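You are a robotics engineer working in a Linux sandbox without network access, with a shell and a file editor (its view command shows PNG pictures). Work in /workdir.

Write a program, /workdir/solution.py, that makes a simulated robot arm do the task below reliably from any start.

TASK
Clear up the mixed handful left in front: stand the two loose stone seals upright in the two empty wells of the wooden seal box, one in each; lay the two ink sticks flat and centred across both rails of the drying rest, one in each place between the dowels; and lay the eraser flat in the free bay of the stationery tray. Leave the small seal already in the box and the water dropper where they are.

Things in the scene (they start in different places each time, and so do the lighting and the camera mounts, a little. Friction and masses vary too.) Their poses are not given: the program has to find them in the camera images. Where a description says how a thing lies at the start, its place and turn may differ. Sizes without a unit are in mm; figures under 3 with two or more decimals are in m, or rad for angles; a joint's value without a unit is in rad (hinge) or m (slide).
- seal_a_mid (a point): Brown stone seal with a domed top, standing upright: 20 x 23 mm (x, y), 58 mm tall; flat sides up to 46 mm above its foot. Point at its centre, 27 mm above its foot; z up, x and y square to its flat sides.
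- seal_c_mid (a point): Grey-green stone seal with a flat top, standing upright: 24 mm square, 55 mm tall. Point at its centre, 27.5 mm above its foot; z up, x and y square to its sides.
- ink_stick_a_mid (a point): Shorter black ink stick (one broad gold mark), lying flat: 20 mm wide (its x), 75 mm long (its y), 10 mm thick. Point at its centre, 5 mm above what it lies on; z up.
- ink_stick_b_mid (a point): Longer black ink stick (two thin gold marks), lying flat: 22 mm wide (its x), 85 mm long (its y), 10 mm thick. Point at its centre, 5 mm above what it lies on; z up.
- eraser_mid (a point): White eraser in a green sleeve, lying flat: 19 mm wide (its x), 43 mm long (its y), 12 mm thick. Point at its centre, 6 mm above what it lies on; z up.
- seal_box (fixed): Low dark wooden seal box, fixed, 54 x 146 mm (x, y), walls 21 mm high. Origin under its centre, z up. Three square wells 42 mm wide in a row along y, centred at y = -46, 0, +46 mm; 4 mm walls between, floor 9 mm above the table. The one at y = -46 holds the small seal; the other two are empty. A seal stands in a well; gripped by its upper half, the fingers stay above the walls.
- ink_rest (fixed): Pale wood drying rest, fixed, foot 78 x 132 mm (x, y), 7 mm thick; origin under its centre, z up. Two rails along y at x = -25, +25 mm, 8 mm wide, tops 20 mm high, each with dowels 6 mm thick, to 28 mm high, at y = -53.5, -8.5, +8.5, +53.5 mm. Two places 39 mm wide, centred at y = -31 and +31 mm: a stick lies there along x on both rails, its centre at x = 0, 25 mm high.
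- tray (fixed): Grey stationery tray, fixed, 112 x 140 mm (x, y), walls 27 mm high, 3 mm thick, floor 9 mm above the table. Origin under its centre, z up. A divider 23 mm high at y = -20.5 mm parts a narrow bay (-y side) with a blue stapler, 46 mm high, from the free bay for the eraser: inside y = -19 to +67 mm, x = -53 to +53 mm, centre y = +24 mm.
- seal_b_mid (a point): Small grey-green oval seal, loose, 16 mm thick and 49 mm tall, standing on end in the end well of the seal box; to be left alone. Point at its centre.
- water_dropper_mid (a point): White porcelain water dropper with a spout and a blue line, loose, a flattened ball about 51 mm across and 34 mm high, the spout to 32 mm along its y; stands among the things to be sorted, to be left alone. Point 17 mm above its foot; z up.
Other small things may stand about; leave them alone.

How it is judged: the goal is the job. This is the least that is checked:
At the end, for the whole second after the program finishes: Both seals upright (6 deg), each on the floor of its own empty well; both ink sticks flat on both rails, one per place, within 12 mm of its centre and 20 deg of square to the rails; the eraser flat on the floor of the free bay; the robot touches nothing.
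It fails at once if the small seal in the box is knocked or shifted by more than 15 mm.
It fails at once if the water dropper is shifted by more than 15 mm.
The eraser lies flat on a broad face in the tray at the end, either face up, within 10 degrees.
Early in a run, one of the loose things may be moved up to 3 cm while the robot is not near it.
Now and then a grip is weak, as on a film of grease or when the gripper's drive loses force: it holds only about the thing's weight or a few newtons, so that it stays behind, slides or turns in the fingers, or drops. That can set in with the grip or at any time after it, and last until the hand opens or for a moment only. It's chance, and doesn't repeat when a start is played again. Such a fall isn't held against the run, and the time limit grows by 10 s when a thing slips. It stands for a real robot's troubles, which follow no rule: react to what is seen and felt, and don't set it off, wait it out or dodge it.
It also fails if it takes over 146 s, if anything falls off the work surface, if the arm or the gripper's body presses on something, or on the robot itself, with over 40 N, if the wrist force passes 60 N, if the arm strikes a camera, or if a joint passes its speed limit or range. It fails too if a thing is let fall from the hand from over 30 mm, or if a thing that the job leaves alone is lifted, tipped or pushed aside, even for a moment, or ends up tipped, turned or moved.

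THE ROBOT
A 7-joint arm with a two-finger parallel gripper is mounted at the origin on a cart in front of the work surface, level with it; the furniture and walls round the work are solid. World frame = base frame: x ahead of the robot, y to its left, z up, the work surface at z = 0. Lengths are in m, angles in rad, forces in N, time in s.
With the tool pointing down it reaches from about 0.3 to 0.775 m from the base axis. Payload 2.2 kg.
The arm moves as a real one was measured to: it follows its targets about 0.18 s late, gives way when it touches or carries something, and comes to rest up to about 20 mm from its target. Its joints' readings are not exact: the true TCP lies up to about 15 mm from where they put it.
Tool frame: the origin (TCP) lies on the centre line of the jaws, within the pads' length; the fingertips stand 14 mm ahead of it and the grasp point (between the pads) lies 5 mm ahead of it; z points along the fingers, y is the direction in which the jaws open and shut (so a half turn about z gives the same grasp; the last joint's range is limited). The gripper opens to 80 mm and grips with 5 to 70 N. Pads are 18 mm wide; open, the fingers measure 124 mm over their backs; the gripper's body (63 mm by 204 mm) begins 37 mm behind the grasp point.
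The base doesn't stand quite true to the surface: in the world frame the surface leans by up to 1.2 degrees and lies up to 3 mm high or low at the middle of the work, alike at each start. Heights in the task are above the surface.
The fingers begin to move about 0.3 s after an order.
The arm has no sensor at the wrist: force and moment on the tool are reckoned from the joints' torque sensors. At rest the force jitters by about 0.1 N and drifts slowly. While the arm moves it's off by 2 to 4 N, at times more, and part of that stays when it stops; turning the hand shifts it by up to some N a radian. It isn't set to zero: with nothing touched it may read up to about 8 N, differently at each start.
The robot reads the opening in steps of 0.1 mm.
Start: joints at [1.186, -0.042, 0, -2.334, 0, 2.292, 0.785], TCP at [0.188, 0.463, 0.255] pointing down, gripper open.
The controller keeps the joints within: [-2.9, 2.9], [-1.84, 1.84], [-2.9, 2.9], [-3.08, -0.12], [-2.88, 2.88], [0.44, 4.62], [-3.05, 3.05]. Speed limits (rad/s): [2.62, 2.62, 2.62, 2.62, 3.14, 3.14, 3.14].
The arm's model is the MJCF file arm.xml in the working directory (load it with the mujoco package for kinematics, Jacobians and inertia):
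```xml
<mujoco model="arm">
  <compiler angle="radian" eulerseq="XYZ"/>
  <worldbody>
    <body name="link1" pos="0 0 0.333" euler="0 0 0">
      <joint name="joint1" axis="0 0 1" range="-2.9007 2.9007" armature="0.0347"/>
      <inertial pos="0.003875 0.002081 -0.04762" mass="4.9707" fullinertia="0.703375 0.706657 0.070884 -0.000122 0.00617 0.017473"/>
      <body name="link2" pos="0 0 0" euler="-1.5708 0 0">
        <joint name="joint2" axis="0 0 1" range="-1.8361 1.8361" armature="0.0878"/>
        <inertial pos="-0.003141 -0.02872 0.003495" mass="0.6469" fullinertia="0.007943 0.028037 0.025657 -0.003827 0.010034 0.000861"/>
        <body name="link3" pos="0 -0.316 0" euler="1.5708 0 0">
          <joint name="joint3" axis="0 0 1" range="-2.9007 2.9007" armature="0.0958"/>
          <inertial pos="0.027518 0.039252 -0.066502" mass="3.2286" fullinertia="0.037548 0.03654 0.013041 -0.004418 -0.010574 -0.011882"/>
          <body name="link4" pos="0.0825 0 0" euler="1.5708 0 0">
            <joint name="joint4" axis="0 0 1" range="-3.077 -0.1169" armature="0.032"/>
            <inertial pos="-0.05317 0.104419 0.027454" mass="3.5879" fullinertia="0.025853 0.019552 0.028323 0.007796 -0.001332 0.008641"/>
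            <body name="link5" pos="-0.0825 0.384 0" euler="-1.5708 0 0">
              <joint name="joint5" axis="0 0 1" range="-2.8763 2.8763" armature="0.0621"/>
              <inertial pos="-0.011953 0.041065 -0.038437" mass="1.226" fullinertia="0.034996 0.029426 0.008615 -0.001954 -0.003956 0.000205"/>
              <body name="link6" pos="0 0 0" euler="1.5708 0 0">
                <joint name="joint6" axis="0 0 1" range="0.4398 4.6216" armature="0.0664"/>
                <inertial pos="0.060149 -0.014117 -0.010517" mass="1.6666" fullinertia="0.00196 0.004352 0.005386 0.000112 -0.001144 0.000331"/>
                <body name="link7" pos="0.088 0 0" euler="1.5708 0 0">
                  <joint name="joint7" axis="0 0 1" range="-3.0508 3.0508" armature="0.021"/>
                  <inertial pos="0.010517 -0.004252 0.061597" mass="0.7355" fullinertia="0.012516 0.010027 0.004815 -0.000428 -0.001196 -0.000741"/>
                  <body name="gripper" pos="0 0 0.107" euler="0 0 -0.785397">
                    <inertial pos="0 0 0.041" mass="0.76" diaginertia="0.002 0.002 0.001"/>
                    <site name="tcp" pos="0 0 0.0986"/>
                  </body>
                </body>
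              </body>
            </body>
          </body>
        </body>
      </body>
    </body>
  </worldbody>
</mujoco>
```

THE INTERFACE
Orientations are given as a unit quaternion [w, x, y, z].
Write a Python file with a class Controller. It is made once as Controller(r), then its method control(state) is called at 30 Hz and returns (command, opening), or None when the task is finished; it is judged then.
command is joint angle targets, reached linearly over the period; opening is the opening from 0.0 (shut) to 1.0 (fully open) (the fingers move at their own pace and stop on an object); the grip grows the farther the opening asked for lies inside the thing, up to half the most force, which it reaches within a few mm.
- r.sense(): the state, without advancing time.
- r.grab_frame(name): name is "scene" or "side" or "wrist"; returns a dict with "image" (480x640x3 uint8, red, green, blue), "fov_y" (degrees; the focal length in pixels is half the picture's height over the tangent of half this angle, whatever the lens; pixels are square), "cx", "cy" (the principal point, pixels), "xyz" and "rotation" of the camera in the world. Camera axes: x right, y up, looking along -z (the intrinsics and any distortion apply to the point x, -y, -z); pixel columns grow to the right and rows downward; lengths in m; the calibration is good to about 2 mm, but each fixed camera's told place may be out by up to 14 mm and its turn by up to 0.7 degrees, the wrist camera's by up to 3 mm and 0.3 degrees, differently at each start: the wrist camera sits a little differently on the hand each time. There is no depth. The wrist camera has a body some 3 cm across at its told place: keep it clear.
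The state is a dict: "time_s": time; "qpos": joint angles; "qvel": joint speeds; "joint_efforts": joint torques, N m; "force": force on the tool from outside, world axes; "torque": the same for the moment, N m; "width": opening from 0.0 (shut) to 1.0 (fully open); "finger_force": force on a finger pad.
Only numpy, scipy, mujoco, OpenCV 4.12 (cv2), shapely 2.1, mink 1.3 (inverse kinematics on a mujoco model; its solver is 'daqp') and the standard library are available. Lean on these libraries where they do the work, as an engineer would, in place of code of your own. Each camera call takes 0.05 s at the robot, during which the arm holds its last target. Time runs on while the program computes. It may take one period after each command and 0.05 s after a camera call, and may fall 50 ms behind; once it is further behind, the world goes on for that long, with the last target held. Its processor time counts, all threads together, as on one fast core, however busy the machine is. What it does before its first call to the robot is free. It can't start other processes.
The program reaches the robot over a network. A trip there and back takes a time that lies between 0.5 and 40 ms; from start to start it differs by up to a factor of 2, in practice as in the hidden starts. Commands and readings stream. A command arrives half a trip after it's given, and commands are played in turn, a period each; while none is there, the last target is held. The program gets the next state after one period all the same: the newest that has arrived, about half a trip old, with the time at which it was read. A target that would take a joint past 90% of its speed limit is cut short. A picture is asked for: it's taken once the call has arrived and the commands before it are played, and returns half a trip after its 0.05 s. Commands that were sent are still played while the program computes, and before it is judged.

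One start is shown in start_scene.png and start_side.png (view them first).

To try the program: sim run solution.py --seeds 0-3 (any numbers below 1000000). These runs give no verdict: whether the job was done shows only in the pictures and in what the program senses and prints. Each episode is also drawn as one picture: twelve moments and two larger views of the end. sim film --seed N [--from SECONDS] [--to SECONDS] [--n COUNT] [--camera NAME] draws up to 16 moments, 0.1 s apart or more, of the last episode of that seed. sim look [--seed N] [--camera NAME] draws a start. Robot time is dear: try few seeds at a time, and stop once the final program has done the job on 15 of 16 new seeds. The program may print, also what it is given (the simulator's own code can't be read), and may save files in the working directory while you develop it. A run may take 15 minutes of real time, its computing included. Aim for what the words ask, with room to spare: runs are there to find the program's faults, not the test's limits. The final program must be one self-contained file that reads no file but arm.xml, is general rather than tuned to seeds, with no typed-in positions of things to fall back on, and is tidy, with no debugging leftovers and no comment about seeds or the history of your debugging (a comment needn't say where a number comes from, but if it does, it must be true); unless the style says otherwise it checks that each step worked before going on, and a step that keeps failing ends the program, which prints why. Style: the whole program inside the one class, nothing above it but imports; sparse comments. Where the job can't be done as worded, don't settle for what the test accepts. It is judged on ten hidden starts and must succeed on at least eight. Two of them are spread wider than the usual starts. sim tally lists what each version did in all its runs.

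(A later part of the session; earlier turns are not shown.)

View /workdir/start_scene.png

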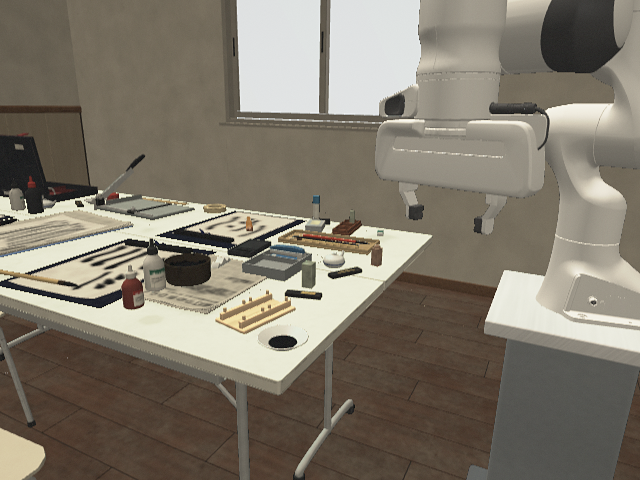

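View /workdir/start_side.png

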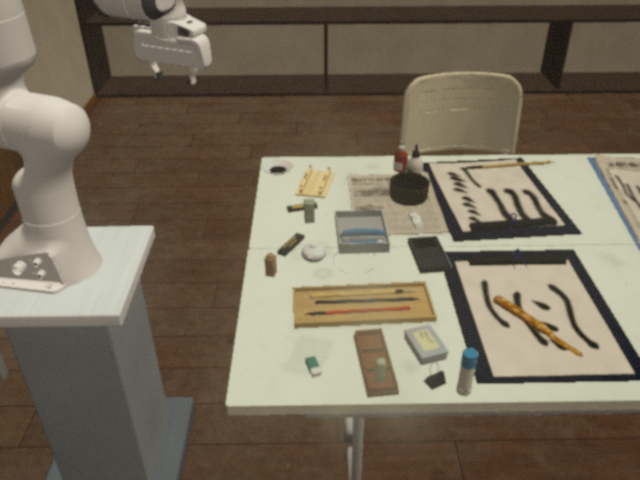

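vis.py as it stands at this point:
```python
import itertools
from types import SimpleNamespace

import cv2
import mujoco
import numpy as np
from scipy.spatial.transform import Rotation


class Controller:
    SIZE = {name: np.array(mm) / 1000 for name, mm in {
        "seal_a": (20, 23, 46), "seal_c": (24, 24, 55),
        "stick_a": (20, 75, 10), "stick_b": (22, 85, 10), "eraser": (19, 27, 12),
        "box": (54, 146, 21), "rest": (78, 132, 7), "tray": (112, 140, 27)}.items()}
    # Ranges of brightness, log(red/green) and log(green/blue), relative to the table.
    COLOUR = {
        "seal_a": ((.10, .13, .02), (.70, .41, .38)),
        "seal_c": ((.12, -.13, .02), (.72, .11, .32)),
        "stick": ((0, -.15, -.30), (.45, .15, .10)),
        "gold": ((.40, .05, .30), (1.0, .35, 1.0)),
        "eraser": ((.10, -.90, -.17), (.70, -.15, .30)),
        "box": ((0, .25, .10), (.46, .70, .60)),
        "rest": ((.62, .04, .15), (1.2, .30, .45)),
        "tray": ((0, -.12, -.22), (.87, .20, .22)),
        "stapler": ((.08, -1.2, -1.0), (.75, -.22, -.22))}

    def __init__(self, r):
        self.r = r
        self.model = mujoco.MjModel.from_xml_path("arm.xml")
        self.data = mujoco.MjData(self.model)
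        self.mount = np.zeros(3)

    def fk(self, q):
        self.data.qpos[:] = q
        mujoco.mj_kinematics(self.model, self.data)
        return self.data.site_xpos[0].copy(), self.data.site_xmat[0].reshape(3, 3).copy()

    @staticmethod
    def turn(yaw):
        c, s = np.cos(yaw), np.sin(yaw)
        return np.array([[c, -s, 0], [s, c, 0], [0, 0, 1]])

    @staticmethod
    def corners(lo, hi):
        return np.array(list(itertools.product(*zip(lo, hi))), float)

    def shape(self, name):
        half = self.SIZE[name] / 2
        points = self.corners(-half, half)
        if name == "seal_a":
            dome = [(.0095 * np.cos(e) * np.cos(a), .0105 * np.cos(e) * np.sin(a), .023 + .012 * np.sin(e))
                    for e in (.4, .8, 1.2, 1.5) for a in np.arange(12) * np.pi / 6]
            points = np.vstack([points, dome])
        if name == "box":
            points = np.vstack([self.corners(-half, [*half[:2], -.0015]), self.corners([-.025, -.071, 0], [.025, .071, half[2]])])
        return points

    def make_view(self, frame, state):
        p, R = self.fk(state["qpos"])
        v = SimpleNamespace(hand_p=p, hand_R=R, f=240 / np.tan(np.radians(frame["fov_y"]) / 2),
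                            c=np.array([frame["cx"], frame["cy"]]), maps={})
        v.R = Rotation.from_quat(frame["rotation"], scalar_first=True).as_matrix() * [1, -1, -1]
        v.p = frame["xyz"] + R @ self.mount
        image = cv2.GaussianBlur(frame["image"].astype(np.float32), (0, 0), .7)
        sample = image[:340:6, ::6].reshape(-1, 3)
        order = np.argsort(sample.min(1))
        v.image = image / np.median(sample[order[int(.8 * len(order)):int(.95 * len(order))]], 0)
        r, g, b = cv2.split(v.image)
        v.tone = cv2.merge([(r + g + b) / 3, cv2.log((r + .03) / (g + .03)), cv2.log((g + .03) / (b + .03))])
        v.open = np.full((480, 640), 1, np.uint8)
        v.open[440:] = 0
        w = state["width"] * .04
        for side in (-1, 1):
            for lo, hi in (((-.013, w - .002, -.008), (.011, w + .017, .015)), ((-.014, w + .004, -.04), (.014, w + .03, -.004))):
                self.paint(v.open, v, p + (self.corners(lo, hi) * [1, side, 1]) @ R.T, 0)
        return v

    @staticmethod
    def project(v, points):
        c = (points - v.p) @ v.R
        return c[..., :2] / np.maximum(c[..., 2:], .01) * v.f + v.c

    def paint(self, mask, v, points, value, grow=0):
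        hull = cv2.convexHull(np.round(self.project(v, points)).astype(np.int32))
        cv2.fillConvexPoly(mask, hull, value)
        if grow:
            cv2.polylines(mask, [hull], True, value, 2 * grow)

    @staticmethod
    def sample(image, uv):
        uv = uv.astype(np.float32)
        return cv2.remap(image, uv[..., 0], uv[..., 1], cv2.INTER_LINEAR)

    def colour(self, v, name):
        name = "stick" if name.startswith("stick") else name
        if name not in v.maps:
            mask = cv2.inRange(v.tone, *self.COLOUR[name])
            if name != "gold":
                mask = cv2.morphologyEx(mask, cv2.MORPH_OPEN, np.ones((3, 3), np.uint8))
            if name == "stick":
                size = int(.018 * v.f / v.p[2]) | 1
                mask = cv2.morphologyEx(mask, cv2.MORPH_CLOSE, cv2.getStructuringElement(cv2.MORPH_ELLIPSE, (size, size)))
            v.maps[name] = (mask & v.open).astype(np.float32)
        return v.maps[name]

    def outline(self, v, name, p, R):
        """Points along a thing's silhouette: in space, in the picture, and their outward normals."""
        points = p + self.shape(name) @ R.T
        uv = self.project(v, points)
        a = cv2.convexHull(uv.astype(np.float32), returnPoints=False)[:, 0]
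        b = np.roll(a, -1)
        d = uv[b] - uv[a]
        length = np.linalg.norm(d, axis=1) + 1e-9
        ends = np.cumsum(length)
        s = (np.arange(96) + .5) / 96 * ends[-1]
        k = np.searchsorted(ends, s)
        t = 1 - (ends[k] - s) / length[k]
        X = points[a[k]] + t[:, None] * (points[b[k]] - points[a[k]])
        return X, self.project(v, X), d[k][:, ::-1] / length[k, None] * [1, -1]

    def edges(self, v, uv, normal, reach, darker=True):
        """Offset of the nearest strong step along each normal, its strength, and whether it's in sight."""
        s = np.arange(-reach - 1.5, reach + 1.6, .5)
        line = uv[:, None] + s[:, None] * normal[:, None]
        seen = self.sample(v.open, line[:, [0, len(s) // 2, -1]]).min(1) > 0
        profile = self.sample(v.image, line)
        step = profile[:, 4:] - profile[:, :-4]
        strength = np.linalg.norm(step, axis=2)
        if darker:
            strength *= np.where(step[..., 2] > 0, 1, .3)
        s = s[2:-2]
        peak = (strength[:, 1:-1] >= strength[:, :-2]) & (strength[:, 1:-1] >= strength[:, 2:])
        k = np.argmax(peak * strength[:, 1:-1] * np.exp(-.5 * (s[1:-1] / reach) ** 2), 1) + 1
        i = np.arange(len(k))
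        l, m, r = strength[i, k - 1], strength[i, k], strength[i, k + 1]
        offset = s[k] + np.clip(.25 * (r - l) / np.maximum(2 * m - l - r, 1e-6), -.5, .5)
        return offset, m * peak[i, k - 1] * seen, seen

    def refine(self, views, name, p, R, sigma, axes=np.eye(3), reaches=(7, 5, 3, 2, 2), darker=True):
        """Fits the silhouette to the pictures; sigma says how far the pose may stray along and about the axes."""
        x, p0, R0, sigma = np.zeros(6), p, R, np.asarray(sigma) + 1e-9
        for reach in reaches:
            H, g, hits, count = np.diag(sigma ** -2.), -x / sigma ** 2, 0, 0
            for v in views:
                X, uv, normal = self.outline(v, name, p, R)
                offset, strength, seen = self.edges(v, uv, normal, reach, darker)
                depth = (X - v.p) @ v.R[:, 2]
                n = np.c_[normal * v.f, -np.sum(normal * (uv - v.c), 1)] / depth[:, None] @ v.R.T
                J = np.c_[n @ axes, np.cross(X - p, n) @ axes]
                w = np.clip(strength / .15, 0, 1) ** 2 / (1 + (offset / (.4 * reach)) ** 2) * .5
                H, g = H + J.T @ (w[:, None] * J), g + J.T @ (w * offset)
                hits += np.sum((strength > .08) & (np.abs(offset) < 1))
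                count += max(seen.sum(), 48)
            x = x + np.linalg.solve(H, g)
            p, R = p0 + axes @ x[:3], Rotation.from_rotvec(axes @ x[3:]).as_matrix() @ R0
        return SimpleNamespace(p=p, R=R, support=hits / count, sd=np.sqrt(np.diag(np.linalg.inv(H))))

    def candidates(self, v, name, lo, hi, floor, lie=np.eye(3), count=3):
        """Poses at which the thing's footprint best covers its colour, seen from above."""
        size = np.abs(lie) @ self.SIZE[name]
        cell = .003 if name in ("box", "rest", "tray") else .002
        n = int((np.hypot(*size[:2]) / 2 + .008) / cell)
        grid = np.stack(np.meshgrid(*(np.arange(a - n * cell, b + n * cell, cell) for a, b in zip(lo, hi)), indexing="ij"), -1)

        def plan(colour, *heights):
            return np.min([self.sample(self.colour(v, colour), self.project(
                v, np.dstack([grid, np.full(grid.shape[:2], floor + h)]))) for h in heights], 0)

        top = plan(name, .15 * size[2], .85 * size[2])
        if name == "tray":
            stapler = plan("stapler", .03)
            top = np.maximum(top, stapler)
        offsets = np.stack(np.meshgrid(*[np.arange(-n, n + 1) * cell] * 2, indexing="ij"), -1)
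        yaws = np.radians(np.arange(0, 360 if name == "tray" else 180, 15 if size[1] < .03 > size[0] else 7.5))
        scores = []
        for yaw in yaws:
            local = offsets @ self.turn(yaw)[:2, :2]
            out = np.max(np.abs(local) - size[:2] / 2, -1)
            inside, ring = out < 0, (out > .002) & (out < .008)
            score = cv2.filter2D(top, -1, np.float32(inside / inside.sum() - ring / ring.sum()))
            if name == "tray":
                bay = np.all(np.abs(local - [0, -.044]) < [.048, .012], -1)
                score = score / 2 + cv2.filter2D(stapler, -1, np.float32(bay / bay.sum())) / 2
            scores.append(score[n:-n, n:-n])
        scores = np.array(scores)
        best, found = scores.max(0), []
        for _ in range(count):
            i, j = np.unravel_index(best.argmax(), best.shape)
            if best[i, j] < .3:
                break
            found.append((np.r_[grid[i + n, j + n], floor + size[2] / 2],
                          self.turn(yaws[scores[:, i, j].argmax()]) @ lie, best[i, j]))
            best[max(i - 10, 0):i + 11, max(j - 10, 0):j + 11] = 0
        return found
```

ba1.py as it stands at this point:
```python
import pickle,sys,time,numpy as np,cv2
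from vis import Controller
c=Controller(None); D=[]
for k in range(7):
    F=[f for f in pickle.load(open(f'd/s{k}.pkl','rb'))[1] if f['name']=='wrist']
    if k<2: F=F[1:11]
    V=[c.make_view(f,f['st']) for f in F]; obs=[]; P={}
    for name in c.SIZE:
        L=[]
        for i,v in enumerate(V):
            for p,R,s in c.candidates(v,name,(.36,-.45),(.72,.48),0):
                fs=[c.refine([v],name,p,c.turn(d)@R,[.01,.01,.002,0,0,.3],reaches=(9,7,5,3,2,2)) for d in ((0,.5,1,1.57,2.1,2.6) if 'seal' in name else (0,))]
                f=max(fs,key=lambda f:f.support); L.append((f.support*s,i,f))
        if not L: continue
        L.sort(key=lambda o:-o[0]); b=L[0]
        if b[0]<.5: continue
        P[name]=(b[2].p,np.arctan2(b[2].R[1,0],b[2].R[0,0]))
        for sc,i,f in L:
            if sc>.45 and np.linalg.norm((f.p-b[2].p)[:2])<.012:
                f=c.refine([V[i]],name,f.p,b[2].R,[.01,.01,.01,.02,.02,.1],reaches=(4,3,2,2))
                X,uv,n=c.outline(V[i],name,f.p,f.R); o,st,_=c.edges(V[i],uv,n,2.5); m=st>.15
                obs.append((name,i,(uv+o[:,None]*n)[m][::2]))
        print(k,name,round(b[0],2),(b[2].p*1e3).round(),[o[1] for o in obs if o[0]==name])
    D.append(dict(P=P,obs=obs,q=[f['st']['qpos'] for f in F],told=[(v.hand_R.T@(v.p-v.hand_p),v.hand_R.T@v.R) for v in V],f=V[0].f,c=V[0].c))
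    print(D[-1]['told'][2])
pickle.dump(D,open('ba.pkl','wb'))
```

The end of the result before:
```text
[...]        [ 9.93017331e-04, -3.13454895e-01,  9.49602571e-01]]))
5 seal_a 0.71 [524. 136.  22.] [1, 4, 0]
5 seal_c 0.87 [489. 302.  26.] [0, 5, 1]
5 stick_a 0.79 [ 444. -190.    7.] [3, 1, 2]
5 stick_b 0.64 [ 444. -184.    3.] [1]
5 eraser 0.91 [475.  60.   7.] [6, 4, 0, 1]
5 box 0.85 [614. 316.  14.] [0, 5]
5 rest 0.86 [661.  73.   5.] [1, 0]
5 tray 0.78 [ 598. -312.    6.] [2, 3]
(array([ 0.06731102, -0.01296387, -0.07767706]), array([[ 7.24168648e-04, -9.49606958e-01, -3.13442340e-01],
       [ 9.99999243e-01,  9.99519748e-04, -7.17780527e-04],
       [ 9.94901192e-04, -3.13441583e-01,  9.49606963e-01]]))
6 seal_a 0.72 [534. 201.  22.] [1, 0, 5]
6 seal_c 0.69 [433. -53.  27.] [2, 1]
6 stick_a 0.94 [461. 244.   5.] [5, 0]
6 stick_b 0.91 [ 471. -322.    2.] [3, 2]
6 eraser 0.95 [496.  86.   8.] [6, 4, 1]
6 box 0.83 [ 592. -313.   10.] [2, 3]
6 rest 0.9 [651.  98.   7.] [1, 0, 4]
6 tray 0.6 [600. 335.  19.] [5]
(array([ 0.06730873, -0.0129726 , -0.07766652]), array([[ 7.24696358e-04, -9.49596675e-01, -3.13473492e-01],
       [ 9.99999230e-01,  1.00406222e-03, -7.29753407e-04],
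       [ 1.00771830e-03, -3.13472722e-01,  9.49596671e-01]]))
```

```bash
cd /workdir; cat > ba2.py <<'E'
import pickle,sys,numpy as np,cv2
from vis import Controller
from scipy.optimize import least_squares
from scipy.spatial.transform import Rotation as Ro
from types import SimpleNamespace as NS
np.set_printoptions(precision=2,suppress=True,linewidth=160)
c=Controller(None); D=pickle.load(open('ba.pkl','rb'))
for k in (3,5): D[k]['P'].pop('stick_a'); D[k]['obs']=[o for o in D[k]['obs'] if o[0]!='stick_a']
S0={k:v.copy() for k,v in c.SIZE.items()}
idx={};x0=[];sg=[]
def add(n,v,s): idx[n]=slice(len(x0),len(x0)+len(v)); x0.extend(v); sg.extend(np.broadcast_to(s,len(v)))
add('lens',[0,0,0],[.05,.01,.5]); add('plane',[0,0,0],[.003,.015,.015]); add('dq',[0]*7,.01);add('sag',[0]*2,.01); add('mount',[0]*6,[.002]*3+[.003]*3)
for n in S0: add('S'+n,[0,0,0],.002 if n in('seal_a','eraser','seal_c') else .00002)
for k,d in enumerate(D):
    add(f'm{k}',[0]*6,[.002]*3+[.003]*3); add(f'dq{k}',[0]*7,float(sys.argv[1]))
    for n,(p,y) in d['P'].items(): add(f'{k}{n}',[p[0],p[1],y],[.1,.1,1])
x0=np.array(x0);sg=np.array(sg)
def seed(x,k):
    d=D[k]; g=lambda n:x[idx[n]]; out=[]; m=g(f'm{k}')+g('mount'); pl=g('plane'); Rp=Ro.from_rotvec([pl[2],-pl[1],0]).as_matrix()
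    for n,i,uv in d['obs']:
        c.SIZE[n]=S0[n]+g('S'+n)
        q=d['q'][i]; p,R=c.fk(q); q=q+g('dq')+g(f'dq{k}'); q[[1,3]]+=g('sag')*(np.hypot(*p[:2])-.5)*4
        p,R=c.fk(q); v=NS(p=p+R@(d['told'][i][0]+m[:3]),R=R@Ro.from_rotvec(m[3:]).as_matrix()@d['told'][i][1],f=1,c=0)
        a,b,y=g(f'{k}{n}'); X=np.array([a,b,pl[0]+pl[1]*(a-.55)+pl[2]*b])+(c.shape(n)+[0,0,c.SIZE[n][2]/2])@(Rp@c.turn(y)).T
        w=c.project(v,X)*d['f']*(1+g('lens')[1]); e=(uv-d['c'])/d['f']; e=e*(1+g('lens')[0]*(e**2).sum(1,keepdims=True))*d['f']
        h=cv2.convexHull(w.astype(np.float32),returnPoints=False)[:,0]; A=w[h]; t=np.roll(A,-1,0)-A; nn=t[:,::-1]*[1,-1]/(np.linalg.norm(t,axis=1)[:,None]+1e-9)
        r=((e[:,None]-A)*nn).sum(2).max(1)-g('lens')[2]
        out.append(np.sign(r)*np.sqrt(2*(np.sqrt(1+(r/.4)**2)-1))*.4/1.0)
    return np.concatenate(out)
x=x0.copy()
for it in range(10):
    rs=[seed(x,k) for k in range(7)]; off=np.cumsum([0]+[len(r) for r in rs]); J=np.zeros((off[-1],len(x)))
    for n,s in idx.items():
        ks=[int(ch) for ch in n if ch.isdigit()] or range(7)
        for j in range(s.start,s.stop):
            y=x.copy(); y[j]+=1e-6
            for k in ks: J[off[k]:off[k+1],j]=(seed(y,k)-rs[k])/1e-6
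    r=np.concatenate(rs); H=J.T@J+np.diag(sg**-2.); x=x-np.linalg.solve(H,J.T@r+(x-x0)/sg**2)
print('rms',r.std(),[round(a.std(),2) for a in rs]); sd=np.sqrt(np.diag(np.linalg.inv(H)))
for n,s in idx.items():
    if not n[0].isdigit(): print(n,x[s]*1e3,'+-',sd[s]*1e3)
pickle.dump({n:x[s] for n,s in idx.items()},open('bares.pkl','wb'))
E
python ba2.py 0.00001 | grep -v ^dq[0-9]; python ba2.py 0.005
```

```text
rms 0.5319785655781214 [np.float64(0.39), np.float64(0.42), np.float64(0.56), np.float64(0.5), np.float64(0.39), np.float64(0.89), np.float64(0.4)]
lens [   3.1     2.62 -696.61] +- [ 1.07  1.29 35.79]
plane [-0.48 -5.17 13.54] +- [1.66 1.43 0.29]
dq [ 25.94   9.83   7.06   2.46  22.   -17.08 -22.36] +- [9.06 2.84 0.8  1.9  0.54 0.81 3.11]
sag [0.39 1.57] +- [1.27 0.83]
mount [ 0.4   0.28 -2.84 -2.21 -0.12 -1.67] +- [0.72 0.74 1.58 1.2  1.25 2.86]
Sseal_a [ 0.2  -2.64 -2.88] +- [0.11 0.1  0.25]
Sseal_c [-0.03 -0.1  -0.22] +- [0.08 0.09 0.18]
Sstick_a [-0.01 -0.01 -0.01] +- [0.02 0.02 0.02]
Sstick_b [-0.01 -0.   -0.01] +- [0.02 0.02 0.02]
Seraser [-0.08  0.75 -0.19] +- [0.08 0.1  0.18]
Sbox [0.01 0.   0.  ] +- [0.02 0.02 0.02]
Srest [0.01 0.01 0.  ] +- [0.02 0.02 0.02]
Stray [-0.   -0.   -0.01] +- [0.02 0.02 0.02]
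m0 [ 0.66  1.65 -0.04 -1.81  0.91 -0.17] +- [0.74 0.74 0.75 1.3  1.31 1.2 ]
m1 [ 2.33 -0.37 -0.74  2.68 -1.37 -2.71] +- [0.73 0.73 0.75 1.22 1.23 1.19]
m2 [-0.67 -0.47  0.53 -2.37  1.68 -0.7 ] +- [0.73 0.72 0.75 1.19 1.26 1.19]
m3 [-1.52 -1.3  -2.4  -0.63 -1.83 -3.45] +- [0.74 0.74 0.76 1.26 1.33 1.26]
m4 [ 0.05 -0.55  1.5  -0.36  0.6   1.01] +- [0.77 0.75 0.76 1.36 1.51 1.22]
m5 [-0.34 -0.28 -1.78 -2.11 -1.78  2.38] +- [0.74 0.73 0.76 1.26 1.31 1.24]
m6 [-0.1   1.59  0.1   2.39  1.66  1.96] +- [0.74 0.75 0.76 1.36 1.35 1.25]
rms 0.5224010573035207 [np.float64(0.38), np.float64(0.4), np.float64(0.55), np.float64(0.5), np.float64(0.38), np.float64(0.89), np.float64(0.38)]
lens [   3.83    2.68 -688.74] +- [ 1.11  1.32 36.39]
plane [-0.12 -4.24 12.96] +- [1.7  1.51 0.32]
dq [ 25.77   7.1    7.13   1.62  20.66 -16.65 -21.15] +- [8.23 3.45 2.45 2.67 1.94 2.06 3.54]
sag [0.2  1.72] +- [1.35 0.94]
mount [ 0.46  0.36 -2.19 -1.73 -0.28 -1.57] +- [0.72 0.74 1.61 1.23 1.26 2.87]
Sseal_a [ 0.17 -2.64 -2.84] +- [0.11 0.1  0.26]
Sseal_c [ 0.01 -0.04 -0.25] +- [0.09 0.1  0.19]
Sstick_a [-0.01 -0.   -0.01] +- [0.02 0.02 0.02]
Sstick_b [-0.01 -0.   -0.01] +- [0.02 0.02 0.02]
Seraser [-0.06  0.69 -0.29] +- [0.08 0.1  0.19]
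Sbox [0.01 0.   0.  ] +- [0.02 0.02 0.02]
Srest [0.01 0.01 0.  ] +- [0.02 0.02 0.02]
Stray [-0.01 -0.01 -0.01] +- [0.02 0.02 0.02]
m0 [ 1.04  2.04 -1.6  -0.06 -0.96 -0.2 ] +- [0.78 0.79 1.04 1.66 1.72 2.65]
dq0 [ 1.14  5.07 -0.31  2.08 -0.03  1.42  0.22] +- [4.85 2.91 2.69 2.51 2.2  2.4  3.21]
m1 [ 1.91 -0.64 -2.26  0.76 -0.08 -1.32] +- [0.75 0.78 0.94 1.55 1.49 2.65]
dq1 [ 1.64  4.41 -0.77  1.44  2.01 -1.47 -4.01] +- [4.98 2.65 2.63 2.42 2.14 2.22 3.19]
m2 [-0.7  -0.41  1.09 -2.13  2.21 -0.25] +- [0.75 0.77 1.07 1.54 1.59 2.65]
dq2 [ 0.85 -0.78  3.7   1.12  0.39 -1.05 -1.11] +- [4.98 2.82 3.72 2.47 2.14 2.38 3.17]
m3 [-1.72 -1.03 -2.06 -0.47 -0.08 -0.78] +- [0.78 0.8  1.11 1.79 1.71 2.65]
dq3 [ 0.86  0.48 -5.46  1.82  0.99 -3.55 -2.87] +- [4.98 3.03 3.82 2.72 2.27 2.38 3.23]
m4 [-0.09 -0.57  2.69 -0.17  2.12 -0.03] +- [0.81 0.84 1.19 2.04 1.84 2.66]
dq4 [ 0.45 -0.69  1.65  3.03  1.48 -2.61 -0.46] +- [4.98 3.04 4.01 2.56 2.27 2.48 3.26]
m5 [-0.02 -0.25 -0.62 -1.11 -3.71  0.96] +- [0.78 0.79 1.18 1.69 1.75 2.65]
dq5 [ 0.73 -3.01  1.94 -2.87 -0.77  0.95  2.43] +- [4.98 2.98 3.71 2.68 2.18 2.48 3.22]
m6 [0.04 1.22 0.57 1.46 0.22 0.05] +- [0.77 0.81 1.18 1.83 1.67 2.65]
dq6 [ 0.76 -3.71  1.04 -6.22  1.11  2.16  0.5 ] +- [4.98 3.03 3.81 2.8  2.15 2.45 3.21]
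```

```bash
cd /workdir; python - <<'E'
s=open('vis.py').read()
s=s.replace('''        image = cv2.GaussianBlur(frame["image"].astype(np.float32), (0, 0), .7)
''','''        light = cv2.GaussianBlur(cv2.LUT(frame["image"], np.arange(256, dtype=np.float32) ** 2), (0, 0), .7)
        image = cv2.sqrt(light)
''')
s=s.replace('''        l, m, r = strength[i, k - 1], strength[i, k], strength[i, k + 1]
        offset = s[k] + np.clip(.25 * (r - l) / np.maximum(2 * m - l - r, 1e-6), -.5, .5)
        return offset, m * peak[i, k - 1] * seen, seen''','''        # The lens blurs light, not pixel values: centre the step on the squared picture.
        near = np.clip(k[:, None] + np.arange(-4, 8), 0, profile.shape[1] - 2)
        slope = np.einsum("nsc,nc->ns", np.diff(profile ** 2, axis=1)[i[:, None], near], step[i, k]).clip(0) ** 2 + 1e-12
        offset = s[0] - .75 + .5 * np.sum(slope * near, 1) / slope.sum(1)
        return offset, strength[i, k] * peak[i, k - 1] * seen, seen''')
s=s.replace('"seal_a": (20, 23, 46)','"seal_a": (20, 21, 46)').replace('(19, 27, 12)','(19, 27.5, 12)')
s=s.replace('''(.0095 * np.cos(e) * np.cos(a), .0105 * np.cos(e) * np.sin(a), .023 + .012 * np.sin(e))''','''(self.dome[0] * np.cos(e) * np.cos(a), self.dome[1] * np.cos(e) * np.sin(a), self.dome[2] + self.dome[3] * np.sin(e))''').replace('(.4, .8, 1.2, 1.5)','(0, .4, .8, 1.2, 1.5)')
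s=s.replace("        self.mount = np.zeros(3)","        self.mount = np.zeros(3); self.dome=[.009,.009,.025,.009]")
open('vis.py','w').write(s)
s=open('ba2.py').read()
s=s.replace("for n in S0: add","add('dome',[.009,.009,.025,.009],.003)\nfor n in S0: add").replace("out=[]; m=","c.dome=g('dome'); out=[]; m=")
s=s.replace("print('rms'","""for k in range(7):
    print(k,[(o[0],o[1],round(float(a.std()),2)) for o,a in zip(D[k]['obs'],np.split(rs[k],np.cumsum([len(o[2]) for o in D[k]['obs']])[:-1])) if a.std()>.5])
print('rms'""").replace("for k in (3,5): D[k]['P'].pop('stick_a'); D[k]['obs']=[o for o in D[k]['obs'] if o[0]!='stick_a']","for k,n in ((3,'stick_a'),(5,'stick_a'),(5,'stick_b')): D[k]['P'].pop(n); D[k]['obs']=[o for o in D[k]['obs'] if o[0]!=n]")
open('ba2.py','w').write(s)
E
python ba1.py >/dev/null; python ba2.py 0.00001 | grep -v ^dq[0-9]
```

```text
0 []
1 [('eraser', 2, 0.55), ('tray', 4, 0.6)]
2 [('eraser', 5, 0.51), ('eraser', 6, 0.53), ('eraser', 4, 0.63), ('eraser', 0, 0.59), ('tray', 5, 0.7), ('tray', 0, 0.54)]
3 [('seal_a', 6, 0.51), ('tray', 0, 0.56)]
4 []
5 [('eraser', 4, 0.52), ('eraser', 1, 0.56), ('rest', 0, 0.56), ('tray', 2, 0.6)]
6 [('eraser', 4, 0.55)]
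rms 0.41144033218912723 [np.float64(0.33), np.float64(0.38), np.float64(0.5), np.float64(0.42), np.float64(0.39), np.float64(0.45), np.float64(0.4)]
lens [   3.05    0.43 -307.61] +- [ 0.98  1.29 34.25]
plane [ 0.09 -3.72 13.53] +- [1.62 1.37 0.27]
dq [ 25.53   9.75   7.47   3.56  21.57 -17.   -21.98] +- [9.06 2.71 0.77 1.79 0.53 0.77 3.11]
sag [0.51 2.23] +- [1.14 0.74]
mount [ 0.53  0.41 -2.67 -1.56 -0.99 -1.66] +- [0.72 0.74 1.53 1.19 1.23 2.86]
dome [ 8.7   8.94 23.15  9.02] +- [0.81 0.68 1.68 1.7 ]
Sseal_a [ 0.01 -1.05 -1.68] +- [0.09 0.09 0.2 ]
Sseal_c [-0.07 -0.3  -0.23] +- [0.08 0.09 0.17]
Sstick_a [-0.01 -0.   -0.01] +- [0.02 0.02 0.02]
Sstick_b [-0.01  0.   -0.02] +- [0.02 0.02 0.02]
Seraser [-0.21  0.17 -0.16] +- [0.08 0.09 0.17]
Sbox [0.01 0.   0.  ] +- [0.02 0.02 0.02]
Srest [0.01 0.   0.  ] +- [0.02 0.02 0.02]
Stray [-0.01 -0.01 -0.01] +- [0.02 0.02 0.02]
m0 [ 0.83  1.77 -0.06 -1.45  0.35  0.06] +- [0.73 0.73 0.74 1.27 1.28 1.19]
m1 [ 2.22 -0.36 -0.72  2.59 -1.1  -2.64] +- [0.73 0.72 0.74 1.2  1.21 1.18]
m2 [-0.55 -0.46  0.59 -2.26  0.9  -0.51] +- [0.72 0.72 0.75 1.18 1.25 1.18]
m3 [-1.83 -1.11 -2.01 -0.28 -1.52 -3.38] +- [0.73 0.72 0.75 1.19 1.24 1.19]
m4 [ 0.37 -0.52  1.66  0.09 -0.68  0.9 ] +- [0.76 0.75 0.75 1.32 1.5  1.22]
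m5 [-0.27 -0.34 -2.08 -2.22 -1.22  1.51] +- [0.74 0.73 0.76 1.27 1.31 1.24]
m6 [-0.25  1.43 -0.06  1.98  2.28  2.41] +- [0.73 0.73 0.75 1.25 1.25 1.21]
```

```bash
cd /workdir; cat > fing.py <<'E'
import pickle,numpy as np,cv2,itertools
from vis import Controller
from scipy.optimize import minimize
np.set_printoptions(precision=2,suppress=True,linewidth=160)
c=Controller(None); B=pickle.load(open('bares.pkl','rb')); S=[]
def grad(v):
    g=cv2.GaussianBlur(np.log(v.tone[...,0]+.08),(0,0),1.)
    return np.dstack([cv2.Sobel(g,-1,1,0),cv2.Sobel(g,-1,0,1)])/8
def segs(x,w):
    xa,za,ea,xb,zb,eb,ec,xd,zd,ed=x
    L=np.array([[(xa,2,za),(xa,8.5,za)],[(xa,ea,za),(xb,eb,zb)],[(xb,2,zb),(xb,8,zb)],[(xb,ec,zb),(xd,ed,zd)]])/1e3+[0,w*.04,0]
    L=np.vstack([L,L*[1,-1,1]]); t=np.linspace(.1,.9,8)[:,None]
    return L[:,None,0]*(1-t)+L[:,None,1]*t
def score(v,G,P,m):
    X=v.hand_p+(P-m[...,None,None,:])@v.hand_R.T; uv=c.project(v,X)
    d=uv[...,-1,:]-uv[...,0,:]; n=d[...,::-1]*[1,-1]/np.linalg.norm(d,axis=-1,keepdims=True)
    g=c.sample(G,uv.reshape(-1,64,2)).reshape(uv.shape)
    return np.sqrt(np.abs((g*n[...,None,:]).sum(-1).mean(-1))).sum(-1)
for k in range(7):
    F=[f for f in pickle.load(open(f'd/s{k}.pkl','rb'))[1] if f['name']=='wrist']
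    m=B[f'm{k}']+B['mount']; m=m[:3]+np.cross(m[3:],[-.06,0,.085]); m[2]+=.003
    S.append([(v:=c.make_view(f,f['st']),grad(v),f['st']['width'],m) for f in (F[-4:] if k<2 else F)])
x=np.array([9.5,9.5,10,8.6,-3.2,10.1,8.7,-7.9,-5,8.5])
grid=np.array(list(itertools.product(np.arange(-6,6.1,.5),repeat=3)))/1e3
for it in range(3):
    M=[]
    for s in S:
        sc=sum(score(v,G,segs(x,w),grid) for v,G,w,m in s[:3]); m0=grid[sc.argmax()]
        m1=minimize(lambda m:-sum(score(v,G,segs(x,w),m/1e3) for v,G,w,_ in s),m0*1e3,method='Nelder-Mead',options=dict(initial_simplex=m0*1e3+np.vstack([np.zeros(3),np.eye(3)*.3]))).x
        M.append(m1/1e3); print(m0*1e3,m1,'BA',s[0][3]*1e3,sc.max())
    off=np.mean([m-s[0][3] for m,s in zip(M,S)],0); off[1]=0
    x=minimize(lambda x:-sum(score(v,G,segs(x,w),m) for s,m in zip(S,M) for v,G,w,_ in s),x,method='Nelder-Mead',options=dict(initial_simplex=x+np.vstack([np.zeros(10),np.eye(10)*.3]),maxfev=600)).x
    print(x,off*1e3)
E
python fing.py
```

```text
[ 2.   2.5 -1. ] [ 2.18  2.48 -1.36] BA [1.3  2.53 0.23] 9.215190480871705
[ 3.5  0.5 -2. ] [ 3.49  0.21 -2.23] BA [ 2.57  0.22 -0.52] 9.793164800020255
[ 1.   0.5 -1. ] [ 0.82  0.37 -0.6 ] BA [-0.03  0.41  0.92] 10.056040889037678
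[-1.  0. -3.] [-0.84 -0.17 -3.24] BA [-1.52 -0.24 -1.83] 10.520109570367362
[ 1.  -0.5  0.5] [ 1.04 -0.43  0.32] BA [0.75 0.06 1.89] 10.197531446765563
[ 0.5  0.5 -4. ] [ 0.51  0.5  -4.13] BA [ 0.06  0.4  -1.88] 9.462147497018575
[ 1.   1.5 -1. ] [ 0.98  1.4  -1.12] BA [0.39 1.76 0.34] 10.633983645832267
[ 9.06 10.15  9.76  9.92 -4.7   9.22  8.36 -8.07 -4.    8.79] [ 0.66  0.   -1.64]
[ 2.   2.5 -1. ] [ 2.19  2.55 -1.35] BA [1.3  2.53 0.23] 9.524311304249895
[ 3.5  0.5 -2. ] [ 3.44  0.35 -2.11] BA [ 2.57  0.22 -0.52] 10.378349128315438
[ 1.   0.5 -0.5] [ 0.84  0.41 -0.63] BA [-0.03  0.41  0.92] 10.357230450713363
[-1.  0. -3.] [-0.87 -0.11 -3.13] BA [-1.52 -0.24 -1.83] 11.098575132512654
[ 1.  -0.5  0.5] [ 1.03 -0.4   0.33] BA [0.75 0.06 1.89] 10.561275705833278
[ 0.5  0.5 -4. ] [ 0.53  0.55 -4.22] BA [ 0.06  0.4  -1.88] 9.783407608282019
[ 1.   1.5 -1. ] [ 0.93  1.5  -1.03] BA [0.39 1.76 0.34] 11.161865298310873
[ 9.18  9.98  9.66 10.1  -4.93  9.04  8.23 -7.18 -4.38  8.52] [ 0.65  0.   -1.61]
[ 2.   2.5 -1. ] [ 2.17  2.58 -1.33] BA [1.3  2.53 0.23] 9.503734102282884
[ 3.5  0.5 -2. ] [ 3.42  0.4  -2.1 ] BA [ 2.57  0.22 -0.52] 10.440623029785163
[ 1.   0.5 -0.5] [ 0.85  0.44 -0.64] BA [-0.03  0.41  0.92] 10.382144125493493
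[-1.  0. -3.] [-0.88 -0.06 -3.12] BA [-1.52 -0.24 -1.83] 11.148116174226125
[ 1.  -0.5  0.5] [ 1.04 -0.36  0.32] BA [0.75 0.06 1.89] 10.464953417183416
[ 0.5  0.5 -4. ] [ 0.5   0.61 -4.17] BA [ 0.06  0.4  -1.88] 9.760343121250068
[ 1.   1.5 -1. ] [ 0.93  1.53 -1.03] BA [0.39 1.76 0.34] 11.157488955200405
[ 9.28  9.83  9.6  10.19 -5.04  8.96  8.15 -6.63 -4.76  8.28] [ 0.65  0.   -1.6 ]
```

```bash
cd /workdir; python - <<'E'
import pickle,numpy as np,cv2
from scipy.spatial.transform import Rotation as Ro
W=[]
for k in (2,4,6):
    f=[f for f in pickle.load(open(f'd/s{k}.pkl','rb'))[1] if f['name']=='side'][0]
    R=Ro.from_quat(f['rotation'],scalar_first=True).as_matrix()*[1,-1,-1]; fo=240/np.tan(np.radians(f['fov_y'])/2)
    im=cv2.resize(f['image'][...,::-1],None,fx=3,fy=3,interpolation=cv2.INTER_CUBIC)
    def P(*p): c=(np.array(p)-f['xyz'])@R; return tuple(((c[:2]/c[2]*fo+[f['cx'],f['cy']])*3).astype(int))
    for x in np.arange(.4,.91,.1): cv2.line(im,P(x,-.45,0),P(x,.55,0),(255,0,255)); cv2.putText(im,'%.1f'%x,P(x,-.45,0),0,.6,(0,0,255))
    for y in np.arange(-.4,.51,.1): cv2.line(im,P(.4,y,0),P(.9,y,0),(255,0,255)); cv2.putText(im,'%.1f'%y,P(.36,y,0),0,.6,(0,0,255))
    for x,y in ((.8,.4),(.8,-.4)): cv2.line(im,P(x,y,0),P(x,y,.1),(0,255,0),2)
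    W.append(im[380:1330,850:1550])
cv2.imwrite('m.png',np.hstack(W))
E
```

View /workdir/m.png

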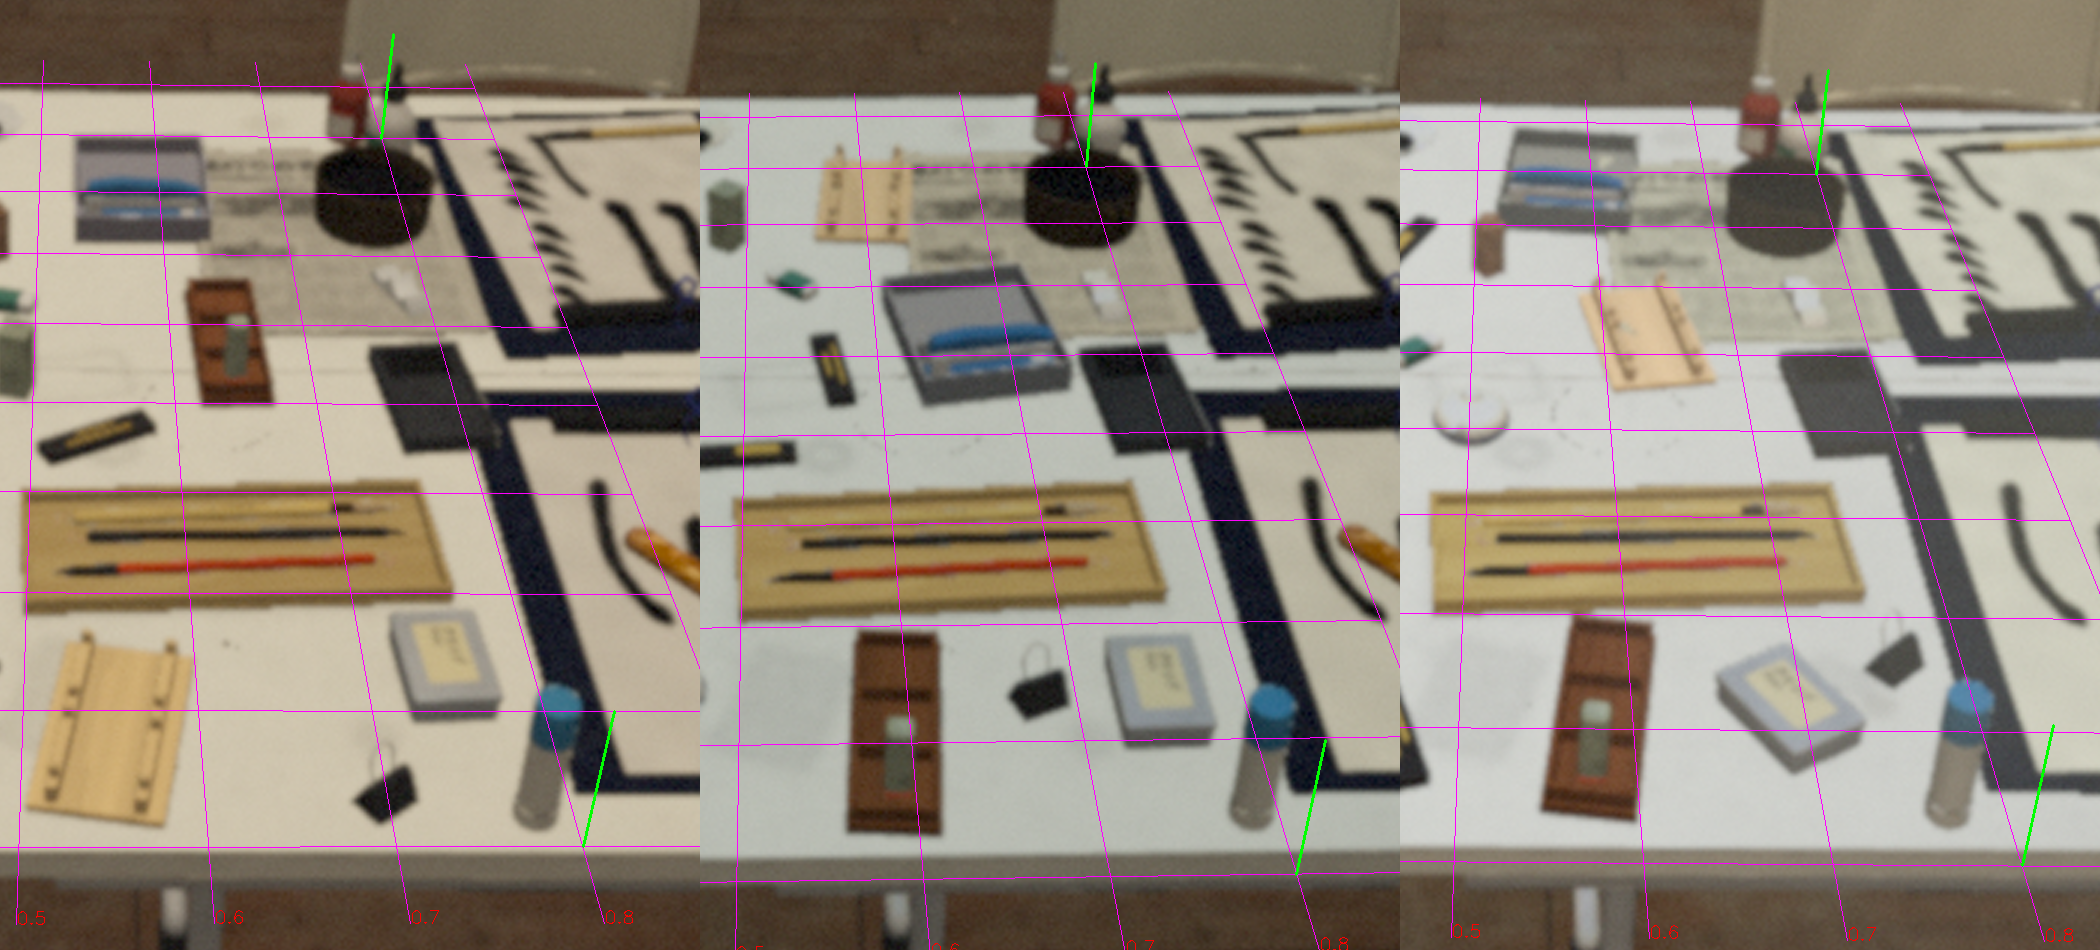

